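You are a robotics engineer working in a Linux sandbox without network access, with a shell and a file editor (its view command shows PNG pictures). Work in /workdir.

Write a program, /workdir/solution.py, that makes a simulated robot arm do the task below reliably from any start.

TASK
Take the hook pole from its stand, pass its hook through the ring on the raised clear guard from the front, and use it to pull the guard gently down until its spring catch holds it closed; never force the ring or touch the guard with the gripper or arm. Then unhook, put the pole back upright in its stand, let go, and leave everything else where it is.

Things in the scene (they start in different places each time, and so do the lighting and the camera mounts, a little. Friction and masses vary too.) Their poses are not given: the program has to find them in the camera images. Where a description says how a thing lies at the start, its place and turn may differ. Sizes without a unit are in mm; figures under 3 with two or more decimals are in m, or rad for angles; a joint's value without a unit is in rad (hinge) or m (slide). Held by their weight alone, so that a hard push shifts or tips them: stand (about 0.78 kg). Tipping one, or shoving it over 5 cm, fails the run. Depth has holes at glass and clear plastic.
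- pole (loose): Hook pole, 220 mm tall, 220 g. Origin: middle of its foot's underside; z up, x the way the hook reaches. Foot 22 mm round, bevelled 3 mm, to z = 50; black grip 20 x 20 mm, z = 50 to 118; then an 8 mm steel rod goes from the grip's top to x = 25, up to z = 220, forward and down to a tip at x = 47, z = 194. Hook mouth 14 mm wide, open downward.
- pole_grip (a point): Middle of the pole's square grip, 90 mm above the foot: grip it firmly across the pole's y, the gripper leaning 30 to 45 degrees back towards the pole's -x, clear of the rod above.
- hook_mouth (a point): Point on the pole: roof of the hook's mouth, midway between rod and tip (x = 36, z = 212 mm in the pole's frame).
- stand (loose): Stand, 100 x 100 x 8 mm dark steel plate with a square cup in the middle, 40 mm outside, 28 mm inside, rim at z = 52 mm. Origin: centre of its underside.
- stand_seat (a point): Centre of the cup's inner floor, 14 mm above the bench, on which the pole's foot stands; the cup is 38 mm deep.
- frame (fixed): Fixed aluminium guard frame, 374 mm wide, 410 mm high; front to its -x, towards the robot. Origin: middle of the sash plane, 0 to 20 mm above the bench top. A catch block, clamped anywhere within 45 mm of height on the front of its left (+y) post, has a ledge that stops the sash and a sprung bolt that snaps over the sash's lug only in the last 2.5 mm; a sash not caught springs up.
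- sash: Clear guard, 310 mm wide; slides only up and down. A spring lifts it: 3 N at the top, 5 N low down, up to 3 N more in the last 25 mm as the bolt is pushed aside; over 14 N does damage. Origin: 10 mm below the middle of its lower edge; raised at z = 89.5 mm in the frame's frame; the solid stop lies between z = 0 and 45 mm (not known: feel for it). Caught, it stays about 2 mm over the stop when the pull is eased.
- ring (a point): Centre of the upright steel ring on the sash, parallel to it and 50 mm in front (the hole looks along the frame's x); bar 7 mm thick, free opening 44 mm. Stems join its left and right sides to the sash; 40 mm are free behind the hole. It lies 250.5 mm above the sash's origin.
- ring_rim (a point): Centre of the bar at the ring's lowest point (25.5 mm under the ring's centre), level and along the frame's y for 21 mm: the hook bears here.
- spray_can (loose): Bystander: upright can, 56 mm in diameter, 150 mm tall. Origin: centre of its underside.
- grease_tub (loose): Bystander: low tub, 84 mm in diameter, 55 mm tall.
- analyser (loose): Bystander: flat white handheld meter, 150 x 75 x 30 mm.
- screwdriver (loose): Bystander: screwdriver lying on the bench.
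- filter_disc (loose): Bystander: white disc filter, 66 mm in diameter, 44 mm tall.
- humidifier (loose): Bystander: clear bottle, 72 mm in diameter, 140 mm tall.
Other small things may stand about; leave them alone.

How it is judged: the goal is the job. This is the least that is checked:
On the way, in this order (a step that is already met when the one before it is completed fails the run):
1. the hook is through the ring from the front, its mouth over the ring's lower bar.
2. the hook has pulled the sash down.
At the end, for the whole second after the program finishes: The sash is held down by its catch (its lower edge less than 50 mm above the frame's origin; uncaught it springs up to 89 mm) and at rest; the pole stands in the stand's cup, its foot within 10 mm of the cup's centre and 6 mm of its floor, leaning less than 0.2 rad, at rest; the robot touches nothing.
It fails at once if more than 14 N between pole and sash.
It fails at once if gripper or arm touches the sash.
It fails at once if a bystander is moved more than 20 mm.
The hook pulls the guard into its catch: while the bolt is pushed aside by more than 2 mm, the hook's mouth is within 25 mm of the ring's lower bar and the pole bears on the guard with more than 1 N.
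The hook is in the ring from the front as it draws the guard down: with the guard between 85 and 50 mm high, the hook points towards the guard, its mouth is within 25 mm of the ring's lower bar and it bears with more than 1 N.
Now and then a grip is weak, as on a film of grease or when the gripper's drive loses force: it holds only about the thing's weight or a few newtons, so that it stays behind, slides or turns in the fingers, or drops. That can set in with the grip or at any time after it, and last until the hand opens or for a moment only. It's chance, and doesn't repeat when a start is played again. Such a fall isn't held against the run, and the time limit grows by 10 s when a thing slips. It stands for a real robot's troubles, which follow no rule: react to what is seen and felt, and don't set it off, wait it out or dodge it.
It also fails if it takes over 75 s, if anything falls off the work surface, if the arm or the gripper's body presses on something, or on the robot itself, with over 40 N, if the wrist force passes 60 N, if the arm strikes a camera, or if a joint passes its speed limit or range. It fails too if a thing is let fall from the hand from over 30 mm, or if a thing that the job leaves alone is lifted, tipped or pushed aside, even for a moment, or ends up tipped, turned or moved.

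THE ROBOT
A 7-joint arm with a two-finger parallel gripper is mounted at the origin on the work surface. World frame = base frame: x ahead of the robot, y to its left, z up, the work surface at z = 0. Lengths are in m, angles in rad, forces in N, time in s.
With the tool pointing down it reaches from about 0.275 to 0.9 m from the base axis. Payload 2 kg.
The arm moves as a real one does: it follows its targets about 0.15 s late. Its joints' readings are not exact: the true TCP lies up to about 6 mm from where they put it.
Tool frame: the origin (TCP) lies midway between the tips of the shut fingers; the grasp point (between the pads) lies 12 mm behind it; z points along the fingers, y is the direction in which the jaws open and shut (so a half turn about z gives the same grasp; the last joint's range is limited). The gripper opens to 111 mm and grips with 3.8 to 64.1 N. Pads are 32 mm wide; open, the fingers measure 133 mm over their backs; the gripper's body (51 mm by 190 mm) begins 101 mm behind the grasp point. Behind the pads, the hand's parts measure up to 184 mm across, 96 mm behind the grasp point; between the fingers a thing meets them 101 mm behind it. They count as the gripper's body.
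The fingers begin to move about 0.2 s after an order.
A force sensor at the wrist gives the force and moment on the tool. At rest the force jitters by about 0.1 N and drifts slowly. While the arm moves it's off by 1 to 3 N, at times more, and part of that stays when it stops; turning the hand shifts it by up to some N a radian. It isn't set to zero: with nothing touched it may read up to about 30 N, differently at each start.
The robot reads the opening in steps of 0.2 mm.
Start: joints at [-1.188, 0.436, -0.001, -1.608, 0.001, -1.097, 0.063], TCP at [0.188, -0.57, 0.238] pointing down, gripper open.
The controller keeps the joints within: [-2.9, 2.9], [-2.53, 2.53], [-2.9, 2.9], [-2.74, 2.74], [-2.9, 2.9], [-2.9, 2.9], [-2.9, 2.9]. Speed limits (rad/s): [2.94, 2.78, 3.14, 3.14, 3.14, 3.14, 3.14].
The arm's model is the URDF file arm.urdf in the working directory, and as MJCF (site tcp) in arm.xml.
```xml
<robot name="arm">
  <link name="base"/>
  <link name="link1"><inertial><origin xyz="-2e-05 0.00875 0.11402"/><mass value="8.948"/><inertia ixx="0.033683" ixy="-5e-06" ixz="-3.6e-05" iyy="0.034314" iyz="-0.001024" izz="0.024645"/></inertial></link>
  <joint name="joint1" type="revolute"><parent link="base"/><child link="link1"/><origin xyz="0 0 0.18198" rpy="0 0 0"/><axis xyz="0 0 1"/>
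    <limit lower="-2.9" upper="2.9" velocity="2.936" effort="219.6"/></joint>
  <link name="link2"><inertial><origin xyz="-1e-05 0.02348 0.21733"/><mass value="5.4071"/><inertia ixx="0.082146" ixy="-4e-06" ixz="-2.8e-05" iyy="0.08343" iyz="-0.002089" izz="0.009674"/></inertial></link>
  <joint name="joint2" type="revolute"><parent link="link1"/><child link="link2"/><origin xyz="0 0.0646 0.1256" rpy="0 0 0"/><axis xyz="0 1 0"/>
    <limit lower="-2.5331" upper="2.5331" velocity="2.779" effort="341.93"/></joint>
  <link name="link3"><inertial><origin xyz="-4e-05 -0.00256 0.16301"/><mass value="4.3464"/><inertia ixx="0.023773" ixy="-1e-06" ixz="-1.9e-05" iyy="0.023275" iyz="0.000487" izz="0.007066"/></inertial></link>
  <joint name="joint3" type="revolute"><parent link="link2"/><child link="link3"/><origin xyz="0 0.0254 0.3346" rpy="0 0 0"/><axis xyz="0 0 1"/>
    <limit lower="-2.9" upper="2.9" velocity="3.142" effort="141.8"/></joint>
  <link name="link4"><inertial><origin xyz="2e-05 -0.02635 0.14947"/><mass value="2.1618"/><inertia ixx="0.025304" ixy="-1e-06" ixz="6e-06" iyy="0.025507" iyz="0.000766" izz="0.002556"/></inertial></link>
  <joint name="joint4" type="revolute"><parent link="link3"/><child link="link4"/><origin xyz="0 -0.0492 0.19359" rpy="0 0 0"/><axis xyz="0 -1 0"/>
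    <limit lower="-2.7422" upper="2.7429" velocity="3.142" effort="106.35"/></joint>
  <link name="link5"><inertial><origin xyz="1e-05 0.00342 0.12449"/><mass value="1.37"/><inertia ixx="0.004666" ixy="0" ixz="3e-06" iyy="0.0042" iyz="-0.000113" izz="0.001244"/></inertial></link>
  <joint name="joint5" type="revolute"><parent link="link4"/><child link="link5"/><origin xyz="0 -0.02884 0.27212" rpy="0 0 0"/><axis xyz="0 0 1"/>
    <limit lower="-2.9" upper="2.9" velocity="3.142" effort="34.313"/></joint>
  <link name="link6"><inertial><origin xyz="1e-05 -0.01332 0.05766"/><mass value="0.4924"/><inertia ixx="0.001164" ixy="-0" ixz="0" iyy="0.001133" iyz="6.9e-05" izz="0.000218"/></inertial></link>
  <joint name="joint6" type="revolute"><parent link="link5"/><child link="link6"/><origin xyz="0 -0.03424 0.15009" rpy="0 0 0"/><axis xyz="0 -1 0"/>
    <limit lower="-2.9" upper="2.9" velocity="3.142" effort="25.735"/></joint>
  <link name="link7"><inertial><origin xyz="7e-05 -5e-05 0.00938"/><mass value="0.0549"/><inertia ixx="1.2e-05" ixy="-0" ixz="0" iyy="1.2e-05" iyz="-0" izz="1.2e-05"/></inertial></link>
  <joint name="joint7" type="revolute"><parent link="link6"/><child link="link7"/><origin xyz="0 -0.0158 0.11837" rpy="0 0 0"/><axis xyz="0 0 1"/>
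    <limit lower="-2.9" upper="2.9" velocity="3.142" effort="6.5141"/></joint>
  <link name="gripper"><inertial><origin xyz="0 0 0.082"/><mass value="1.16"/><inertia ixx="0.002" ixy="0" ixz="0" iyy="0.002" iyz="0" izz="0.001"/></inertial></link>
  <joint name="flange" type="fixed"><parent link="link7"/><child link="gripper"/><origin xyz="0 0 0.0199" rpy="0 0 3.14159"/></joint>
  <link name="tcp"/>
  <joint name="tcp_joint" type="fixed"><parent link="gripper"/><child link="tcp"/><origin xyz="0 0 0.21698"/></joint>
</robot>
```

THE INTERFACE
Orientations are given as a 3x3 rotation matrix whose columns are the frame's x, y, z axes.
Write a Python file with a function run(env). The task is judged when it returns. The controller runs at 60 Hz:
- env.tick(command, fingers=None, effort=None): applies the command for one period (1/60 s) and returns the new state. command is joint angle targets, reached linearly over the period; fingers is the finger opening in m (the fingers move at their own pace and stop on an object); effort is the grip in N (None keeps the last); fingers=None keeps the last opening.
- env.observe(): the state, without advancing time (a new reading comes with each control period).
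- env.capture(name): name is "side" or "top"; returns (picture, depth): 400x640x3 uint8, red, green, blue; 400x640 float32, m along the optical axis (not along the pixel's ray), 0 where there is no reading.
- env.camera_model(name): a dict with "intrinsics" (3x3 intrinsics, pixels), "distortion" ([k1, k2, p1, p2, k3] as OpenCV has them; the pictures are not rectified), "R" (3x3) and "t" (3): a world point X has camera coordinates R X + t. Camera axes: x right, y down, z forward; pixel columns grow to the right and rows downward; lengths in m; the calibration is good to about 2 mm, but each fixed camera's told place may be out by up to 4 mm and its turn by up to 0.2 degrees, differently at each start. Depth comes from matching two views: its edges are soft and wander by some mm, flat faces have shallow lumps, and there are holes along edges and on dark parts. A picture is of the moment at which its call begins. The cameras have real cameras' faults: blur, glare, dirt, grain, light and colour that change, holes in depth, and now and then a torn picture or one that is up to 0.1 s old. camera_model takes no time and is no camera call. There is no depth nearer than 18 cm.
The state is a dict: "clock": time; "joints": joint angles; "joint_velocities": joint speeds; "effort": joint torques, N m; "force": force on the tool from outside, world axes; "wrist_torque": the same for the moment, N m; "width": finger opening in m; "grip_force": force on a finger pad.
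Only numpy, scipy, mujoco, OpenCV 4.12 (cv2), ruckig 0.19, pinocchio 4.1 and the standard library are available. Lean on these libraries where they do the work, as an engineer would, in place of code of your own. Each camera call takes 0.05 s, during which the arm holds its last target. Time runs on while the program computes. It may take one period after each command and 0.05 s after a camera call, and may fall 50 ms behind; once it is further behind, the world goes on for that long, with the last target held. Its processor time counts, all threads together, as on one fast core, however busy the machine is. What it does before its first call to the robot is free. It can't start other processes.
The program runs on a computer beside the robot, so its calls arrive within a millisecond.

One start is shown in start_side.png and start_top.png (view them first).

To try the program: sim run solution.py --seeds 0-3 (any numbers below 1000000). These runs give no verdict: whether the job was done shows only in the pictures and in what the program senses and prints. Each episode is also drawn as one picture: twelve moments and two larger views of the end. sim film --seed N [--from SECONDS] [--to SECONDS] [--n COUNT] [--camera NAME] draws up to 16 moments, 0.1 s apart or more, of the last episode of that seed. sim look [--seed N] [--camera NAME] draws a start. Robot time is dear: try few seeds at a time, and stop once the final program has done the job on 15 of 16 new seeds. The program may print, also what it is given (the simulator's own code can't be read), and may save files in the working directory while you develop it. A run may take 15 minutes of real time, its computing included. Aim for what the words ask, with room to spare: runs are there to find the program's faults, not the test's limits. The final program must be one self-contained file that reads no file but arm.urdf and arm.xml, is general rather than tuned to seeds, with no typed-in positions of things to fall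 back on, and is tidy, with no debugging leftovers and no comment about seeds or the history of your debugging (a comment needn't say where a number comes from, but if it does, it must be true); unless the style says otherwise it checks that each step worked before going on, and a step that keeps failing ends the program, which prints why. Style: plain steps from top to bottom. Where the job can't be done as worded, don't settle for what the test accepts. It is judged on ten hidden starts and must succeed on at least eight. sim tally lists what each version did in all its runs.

View /workdir/start_side.png

View /workdir/start_top.png

```bash
cd /workdir; ls -la; cat arm.xml; sim --help; nproc; python3 -V
```

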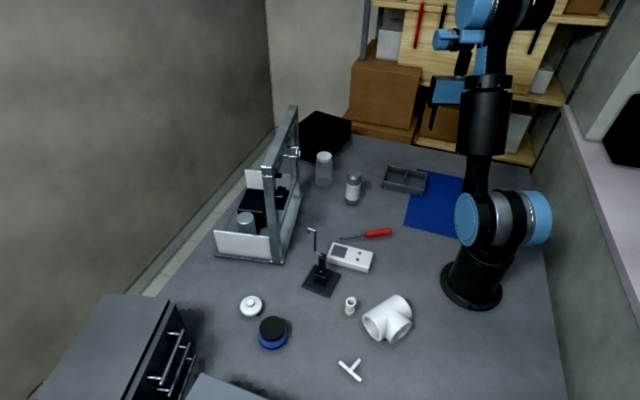

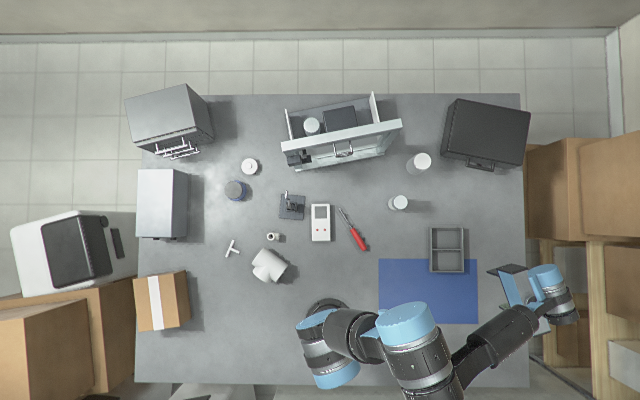

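```text
total 652
drwxr-xr-x  3 agent agent   4096 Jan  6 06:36 .
drwxr-xr-x 23 root  root    4096 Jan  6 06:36 ..
-rw-r--r--  1 agent agent   3482 Jan  1  1970 arm.urdf
-rw-r--r--  1 agent agent   2414 Jan  1  1970 arm.xml
drwxr-xr-x  2 agent agent   4096 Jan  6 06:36 pics
-rw-r--r--  1 agent agent 288916 Jan  1  1970 start_side.png
-rw-r--r--  1 agent agent 352618 Jan  1  1970 start_top.png
<mujoco model="arm">
  <compiler angle="radian" eulerseq="XYZ"/>
  <worldbody>
    <body name="link1" pos="0 0 0.18198" euler="0 0 0">
      <joint name="joint1" axis="0 0 1" range="-2.9 2.9" armature="11"/>
      <inertial pos="-2e-05 0.00875 0.11402" mass="8.948" fullinertia="0.033683 0.034314 0.024645 -5e-06 -3.6e-05 -0.001024"/>
      <body name="link2" pos="0 0.0646 0.1256" euler="0 0 0">
        <joint name="joint2" axis="0 1 0" range="-2.5331 2.5331" armature="19.1"/>
        <inertial pos="-1e-05 0.02348 0.21733" mass="5.4071" fullinertia="0.082146 0.08343 0.009674 -4e-06 -2.8e-05 -0.002089"/>
        <body name="link3" pos="0 0.0254 0.3346" euler="0 0 0">
          <joint name="joint3" axis="0 0 1" range="-2.9 2.9" armature="3.89"/>
          <inertial pos="-4e-05 -0.00256 0.16301" mass="4.3464" fullinertia="0.023773 0.023275 0.007066 -1e-06 -1.9e-05 0.000487"/>
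          <body name="link4" pos="0 -0.0492 0.19359" euler="0 0 0">
            <joint name="joint4" axis="0 -1 0" range="-2.7422 2.7429" armature="2.25"/>
            <inertial pos="2e-05 -0.02635 0.14947" mass="2.1618" fullinertia="0.025304 0.025507 0.002556 -1e-06 6e-06 0.000766"/>
            <body name="link5" pos="0 -0.02884 0.27212" euler="0 0 0">
              <joint name="joint5" axis="0 0 1" range="-2.9 2.9" armature="0.246"/>
              <inertial pos="1e-05 0.00342 0.12449" mass="1.37" fullinertia="0.004666 0.0042 0.001244 0 3e-06 -0.000113"/>
              <body name="link6" pos="0 -0.03424 0.15009" euler="0 0 0">
                <joint name="joint6" axis="0 -1 0" range="-2.9 2.9" armature="0.24"/>
                <inertial pos="1e-05 -0.01332 0.05766" mass="0.4924" fullinertia="0.001164 0.001133 0.000218 -0 0 6.9e-05"/>
                <body name="link7" pos="0 -0.0158 0.11837" euler="0 0 0">
                  <joint name="joint7" axis="0 0 1" range="-2.9 2.9" armature="0.0138"/>
                  <inertial pos="7e-05 -5e-05 0.00938" mass="0.0549" fullinertia="1.2e-05 1.2e-05 1.2e-05 -0 0 -0"/>
                  <body name="gripper" pos="0 0 0.0199" euler="0 0 3.14159">
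                    <inertial pos="0 0 0.082" mass="1.16" diaginertia="0.002 0.002 0.001"/>
                    <site name="tcp" pos="0 0 0.21698"/>
                  </body>
                </body>
              </body>
            </body>
          </body>
        </body>
      </body>
    </body>
  </worldbody>
</mujoco>usage: sim [-h] {run,look,film,tally} ...

positional arguments:
  {run,look,film,tally}

options:
  -h, --help            show this help message and exit
4
Python 3.13.15
```

```bash
cd /workdir; for c in run look film tally; do sim $c --help; done; ls pics; sim tally; python3 -c "import matplotlib; print(matplotlib.__version__)"; pip list 2>/dev/null
```

```text
usage: sim run [-h] [--seeds SEEDS] [--film] program

positional arguments:
  program

options:
  -h, --help     show this help message and exit
  --seeds SEEDS
  --film
usage: sim look [-h] [--seed SEED] [--camera CAMERA]

options:
  -h, --help       show this help message and exit
  --seed SEED
  --camera CAMERA
usage: sim film [-h] [--seed SEED] [--from START] [--to STOP] [--n N]
                [--camera CAMERA]

options:
  -h, --help       show this help message and exit
  --seed SEED
  --from START
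  --to STOP
  --n N
  --camera CAMERA
usage: sim tally [-h] [program]

positional arguments:
  program

options:
  -h, --help  show this help message and exit
no runs yet
Traceback (most recent call last):
  File "<string>", line 1, in <module>
    import matplotlib; print(matplotlib.__version__)
    ^^^^^^^^^^^^^^^^^
ModuleNotFoundError: No module named 'matplotlib'
```

```bash
cd /workdir; mkdir -p data; cat > grab.py <<'E'
import numpy as np, pickle, time, os
def run(env):
    s=env.observe(); print(s)
    out={}
    for n in ("side","top"):
        out[n+"_model"]=env.camera_model(n); print(out[n+"_model"])
        out[n]=[env.capture(n) for i in range(8)]
    print(env.observe()["clock"])
    tag="%.5f"%abs(out["top_model"]["t"][0])
    pickle.dump(out,open("/workdir/data/g_%s.pkl"%tag,"wb")); print(tag)
E
time sim run grab.py --seeds 0-5; ls data pics
```

```text
seed 0: ran (2.1 s)
  peaks (forces smoothed over 0.04 s; joint_speed as a share of its limit): {'wrist_N': 0.03, 'joint_speed': 0.0}
  printed:
    {'clock': 0.0, 'joints': array([-1.18761644e+00,  4.36960765e-01, -1.10196198e-03, -1.60900188e+00,
            7.21473947e-04, -1.09717136e+00,  6.30310245e-02]), 'joint_velocities': array([-9.93210379e-04, -3.04529627e-04, -7.54116203e-04, -8.81789432e-05,
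            7.59877010e-04,  1.00945766e-03, -3.73805851e-04]), 'effort': array([-4.25990852e-03, -3.90144756e+01, -2.02371174e+00,  1.39777214e+01,
           -7.10899825e-01,  2.23014893e-02,  4.33142982e-03]), 'force': array([ 2.5548464 ,  4.82627337, -8.07864019]), 'wrist_torque': array([ 0.15960188, -0.01119007,  0.04097571]), 'grip_force': 0.0, 'width': 0.11109000000000001}
    {'intrinsics': array([[355.13333333,   0.        , 319.5       ],
           [  0.        , 355.13333333, 199.5       ],
           [  0.        ,   0.        ,   1.        ]]), 'distortion': array([-0.05,  0.06,  0.  ,  0.  ,  0.  ]), 'R': array([[-0.9517267 , -0.306622  ,  0.01411477],
           [-0.20818458,  0.61102843, -0.76374305],
           [ 0.22555589, -0.72981313, -0.64536605]]), 't': array([0.49880396, 0.27285623, 1.16225472])}
    {'intrinsics': array([[366.18,   0.  , 321.49],
           [  0.  , 366.23, 195.12],
           [  0.  ,   0.  ,   1.  ]]), 'distortion': array([-0.03299,  0.0374 ,  0.00034, -0.00014, -0.01302]), 'R': array([[-0.00593108, -0.99998065,  0.00187924],
           [-0.99710007,  0.00577139, -0.07588245],
           [ 0.07587014, -0.00232385, -0.997115  ]]), 't': array([7.35100838e-04, 5.40406900e-01, 1.44152884e+00])}
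    0.8
    0.00074
seed 1: ran (2.1 s)
  peaks (forces smoothed over 0.04 s; joint_speed as a share of its limit): {'wrist_N': 0.03, 'joint_speed': 0.0}
  printed:
    {'clock': 0.0, 'joints': array([-1.18759650e+00,  4.36979044e-01, -1.12977647e-03, -1.60902173e+00,
            7.27108045e-04, -1.09711861e+00,  6.29916026e-02]), 'joint_velocities': array([-8.63564523e-04,  2.47244281e-05,  9.37365789e-04,  6.78799583e-04,
            8.71165887e-04,  3.36494456e-04, -1.19805988e-04]), 'effort': array([-3.62648669e-03, -3.90097624e+01, -2.02144591e+00,  1.39833320e+01,
           -7.06701313e-01,  2.41117113e-02,  4.25763284e-03]), 'force': array([ 0.69546585, -4.66101892, -2.08480526]), 'wrist_torque': array([ 0.01662539, -0.01437266,  0.01282111]), 'grip_force': 0.0, 'width': 0.11109000000000001}
    {'intrinsics': array([[355.13333333,   0.        , 319.5       ],
           [  0.        , 355.13333333, 199.5       ],
           [  0.        ,   0.        ,   1.        ]]), 'distortion': array([-0.05,  0.06,  0.  ,  0.  ,  0.  ]), 'R': array([[-0.96062272, -0.2773153 , -0.01732647],
           [-0.16822499,  0.63009692, -0.75807534],
           [ 0.22114325, -0.72530965, -0.65193679]]), 't': array([0.51046663, 0.24229405, 1.18583207])}
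    {'intrinsics': array([[366.18,   0.  , 321.49],
           [  0.  , 366.23, 195.12],
           [  0.  ,   0.  ,   1.  ]]), 'distortion': array([-0.03299,  0.0374 ,  0.00034, -0.00014, -0.01302]), 'R': array([[-2.02042244e-02, -9.99794655e-01, -1.56089469e-03],
           [-9.96225542e-01,  2.02638713e-02, -8.44040530e-02],
           [ 8.44183508e-02, -1.50315269e-04, -9.96430389e-01]]), 't': array([0.02149789, 0.5393523 , 1.46068042])}
    0.8
    0.02150
seed 2: ran (2.1 s)
  peaks (forces smoothed over 0.04 s; joint_speed as a share of its limit): {'wrist_N': 0.03, 'joint_speed': 0.0}
  printed:
    {'clock': 0.0, 'joints': array([-1.18756965e+00,  4.36979726e-01, -1.11694893e-03, -1.60900374e+00,
            7.05408821e-04, -1.09710261e+00,  6.30048945e-02]), 'joint_velocities': array([ 0.00044604,  0.00037846,  0.00051144, -0.00073452,  0.00076172,
           -0.00011588, -0.00039386]), 'effort': array([-4.34493753e-03, -3.90140886e+01, -2.02849024e+00,  1.39776700e+01,
           -7.09608577e-01,  2.26213716e-02, -7.66705956e-04]), 'force': array([-0.19177152, -1.72681449, -6.94883605]), 'wrist_torque': array([ 0.03825595, -0.09864595,  0.02146748]), 'grip_force': 0.0, 'width': 0.11109000000000001}
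    {'intrinsics': array([[355.13333333,   0.        , 319.5       ],
           [  0.        , 355.13333333, 199.5       ],
           [  0.        ,   0.        ,   1.        ]]), 'distortion': array([-0.05,  0.06,  0.  ,  0.  ,  0.  ]), 'R': array([[-0.95113584, -0.3087564 ,  0.00317736],
           [-0.20358673,  0.61935358, -0.75825694],
           [ 0.23214877, -0.72185222, -0.6519481 ]]), 't': array([0.51150477, 0.27478452, 1.19684397])}
    {'intrinsics': array([[366.18,   0.  , 321.49],
           [  0.  , 366.23, 195.12],
           [  0.  ,   0.  ,   1.  ]]), 'distortion': array([-0.03299,  0.0374 ,  0.00034, -0.00014, -0.01302]), 'R': array([[ 0.01491902, -0.99960416,  0.02385272],
           [-0.99668232, -0.01677586, -0.07964244],
           [ 0.08001106, -0.02258539, -0.99653807]]), 't': array([-0.01352019,  0.54298313,  1.46560516])}
    0.8
    0.01352
seed 3: ran (2.15 s, 0.05 s of it while the program computed)
  peaks (forces smoothed over 0.04 s; joint_speed as a share of its limit): {'wrist_N': 0.03, 'joint_speed': 0.0}
  printed:
    {'clock': 0.0, 'joints': array([-1.18758899e+00,  4.36976138e-01, -1.13686945e-03, -1.60900601e+00,
            7.53951333e-04, -1.09712912e+00,  6.30111836e-02]), 'joint_velocities': array([-1.67457701e-05,  5.53435359e-04, -1.94827882e-04, -5.28099158e-04,
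            3.32190851e-04, -8.75911019e-04, -5.09478063e-04]), 'effort': array([ 4.40249819e-04, -3.90120759e+01, -2.02602950e+00,  1.39733656e+01,
           -7.09731114e-01,  2.53570659e-02,  5.24131034e-03]), 'force': array([2.29626706, 0.03497302, 0.3007866 ]), 'wrist_torque': array([-0.00551439, -0.03432868,  0.01169097]), 'grip_force': 0.0, 'width': 0.11109000000000001}
    {'intrinsics': array([[355.13333333,   0.        , 319.5       ],
           [  0.        , 355.13333333, 199.5       ],
           [  0.        ,   0.        ,   1.        ]]), 'distortion': array([-0.05,  0.06,  0.  ,  0.  ,  0.  ]), 'R': array([[-0.95444699, -0.29826631,  0.00825527],
           [-0.19242227,  0.59413142, -0.78101314],
           [ 0.22804519, -0.74702414, -0.62446003]]), 't': array([0.48520517, 0.28198705, 1.1769422 ])}
    {'intrinsics': array([[366.18,   0.  , 321.49],
           [  0.  , 366.23, 195.12],
           [  0.  ,   0.  ,   1.  ]]), 'distortion': array([-0.03299,  0.0374 ,  0.00034, -0.00014, -0.01302]), 'R': array([[ 0.02333183, -0.99969032, -0.00865398],
           [-0.99830771, -0.02283659, -0.05348083],
           [ 0.05326664,  0.00988714, -0.99853138]]), 't': array([0.0145921 , 0.51742156, 1.47980545])}
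    0.8
    0.01459
seed 4: ran (2.1 s)
  peaks (forces smoothed over 0.04 s; joint_speed as a share of its limit): {'wrist_N': 0.03, 'joint_speed': 0.0}
  printed:
    {'clock': 0.0, 'joints': array([-1.18759180e+00,  4.36979883e-01, -1.12258093e-03, -1.60899001e+00,
            7.31268476e-04, -1.09713048e+00,  6.29679027e-02]), 'joint_velocities': array([-0.00036297, -0.00033106, -0.00042689,  0.00012091,  0.00067222,
           -0.00051407, -0.00051178]), 'effort': array([-2.65350236e-03, -3.90179031e+01, -2.02775188e+00,  1.39785344e+01,
           -7.11875234e-01,  2.88262823e-02, -1.90849257e-03]), 'force': array([-5.76502457, -0.52238855, -1.72071837]), 'wrist_torque': array([-0.01358126,  0.1498495 ,  0.05759089]), 'grip_force': 0.0, 'width': 0.11109000000000001}
    {'intrinsics': array([[355.13333333,   0.        , 319.5       ],
           [  0.        , 355.13333333, 199.5       ],
           [  0.        ,   0.        ,   1.        ]]), 'distortion': array([-0.05,  0.06,  0.  ,  0.  ,  0.  ]), 'R': array([[-0.96588607, -0.25893706,  0.00396129],
           [-0.17434724,  0.63888667, -0.74928423],
           [ 0.19148664, -0.72441384, -0.6622367 ]]), 't': array([0.48400504, 0.25848711, 1.19041006])}
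    {'intrinsics': array([[366.18,   0.  , 321.49],
           [  0.  , 366.23, 195.12],
           [  0.  ,   0.  ,   1.  ]]), 'distortion': array([-0.03299,  0.0374 ,  0.00034, -0.00014, -0.01302]), 'R': array([[ 0.0133676 , -0.99982552, -0.01304748],
           [-0.99606138, -0.01217115, -0.08782702],
           [ 0.08765289,  0.01417012, -0.99605029]]), 't': array([0.01206295, 0.54563384, 1.46298602])}
    0.8
    0.01206
seed 5: ran (2.1 s)
  peaks (forces smoothed over 0.04 s; joint_speed as a share of its limit): {'wrist_N': 0.03, 'joint_speed': 0.0}
  printed:
    {'clock': 0.0, 'joints': array([-1.18758749e+00,  4.36958735e-01, -1.12776696e-03, -1.60903642e+00,
            7.35057266e-04, -1.09715554e+00,  6.29618619e-02]), 'joint_velocities': array([-0.00054149, -0.00072324,  0.00024973, -0.000102  ,  0.00072298,
           -0.00145465, -0.0010258 ]), 'effort': array([-6.87613466e-04, -3.90190479e+01, -2.02343210e+00,  1.39711961e+01,
           -7.12725753e-01,  2.14508411e-02,  6.25483992e-03]), 'force': array([ 1.06940678, -5.66392691, -1.12012722]), 'wrist_torque': array([-0.38604919, -0.03549368, -0.16736729]), 'grip_force': 0.0, 'width': 0.11109000000000001}
    {'intrinsics': array([[355.13333333,   0.        , 319.5       ],
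           [  0.        , 355.13333333, 199.5       ],
           [  0.        ,   0.        ,   1.        ]]), 'distortion': array([-0.05,  0.06,  0.  ,  0.  ,  0.  ]), 'R': array([[-0.95864613, -0.28380754, -0.02123393],
           [-0.16574047,  0.61737472, -0.76901141],
           [ 0.23136053, -0.73369049, -0.63888228]]), 't': array([0.50320998, 0.26561288, 1.18175154])}
    {'intrinsics': array([[366.18,   0.  , 321.49],
           [  0.  , 366.23, 195.12],
           [  0.  ,   0.  ,   1.  ]]), 'distortion': array([-0.03299,  0.0374 ,  0.00034, -0.00014, -0.01302]), 'R': array([[-0.01485654, -0.99976777,  0.01561056],
           [-0.99736629,  0.01370879, -0.07122179],
           [ 0.07099125, -0.01662756, -0.99733834]]), 't': array([0.00626698, 0.52821273, 1.45873188])}
    0.8
    0.00627
6 run
data:
g_0.00074.pkl
g_0.00627.pkl
g_0.01206.pkl
g_0.01352.pkl
g_0.01459.pkl
g_0.02150.pkl

pics:

real	0m20.730s
user	0m0.029s
sys	0m0.005s
```

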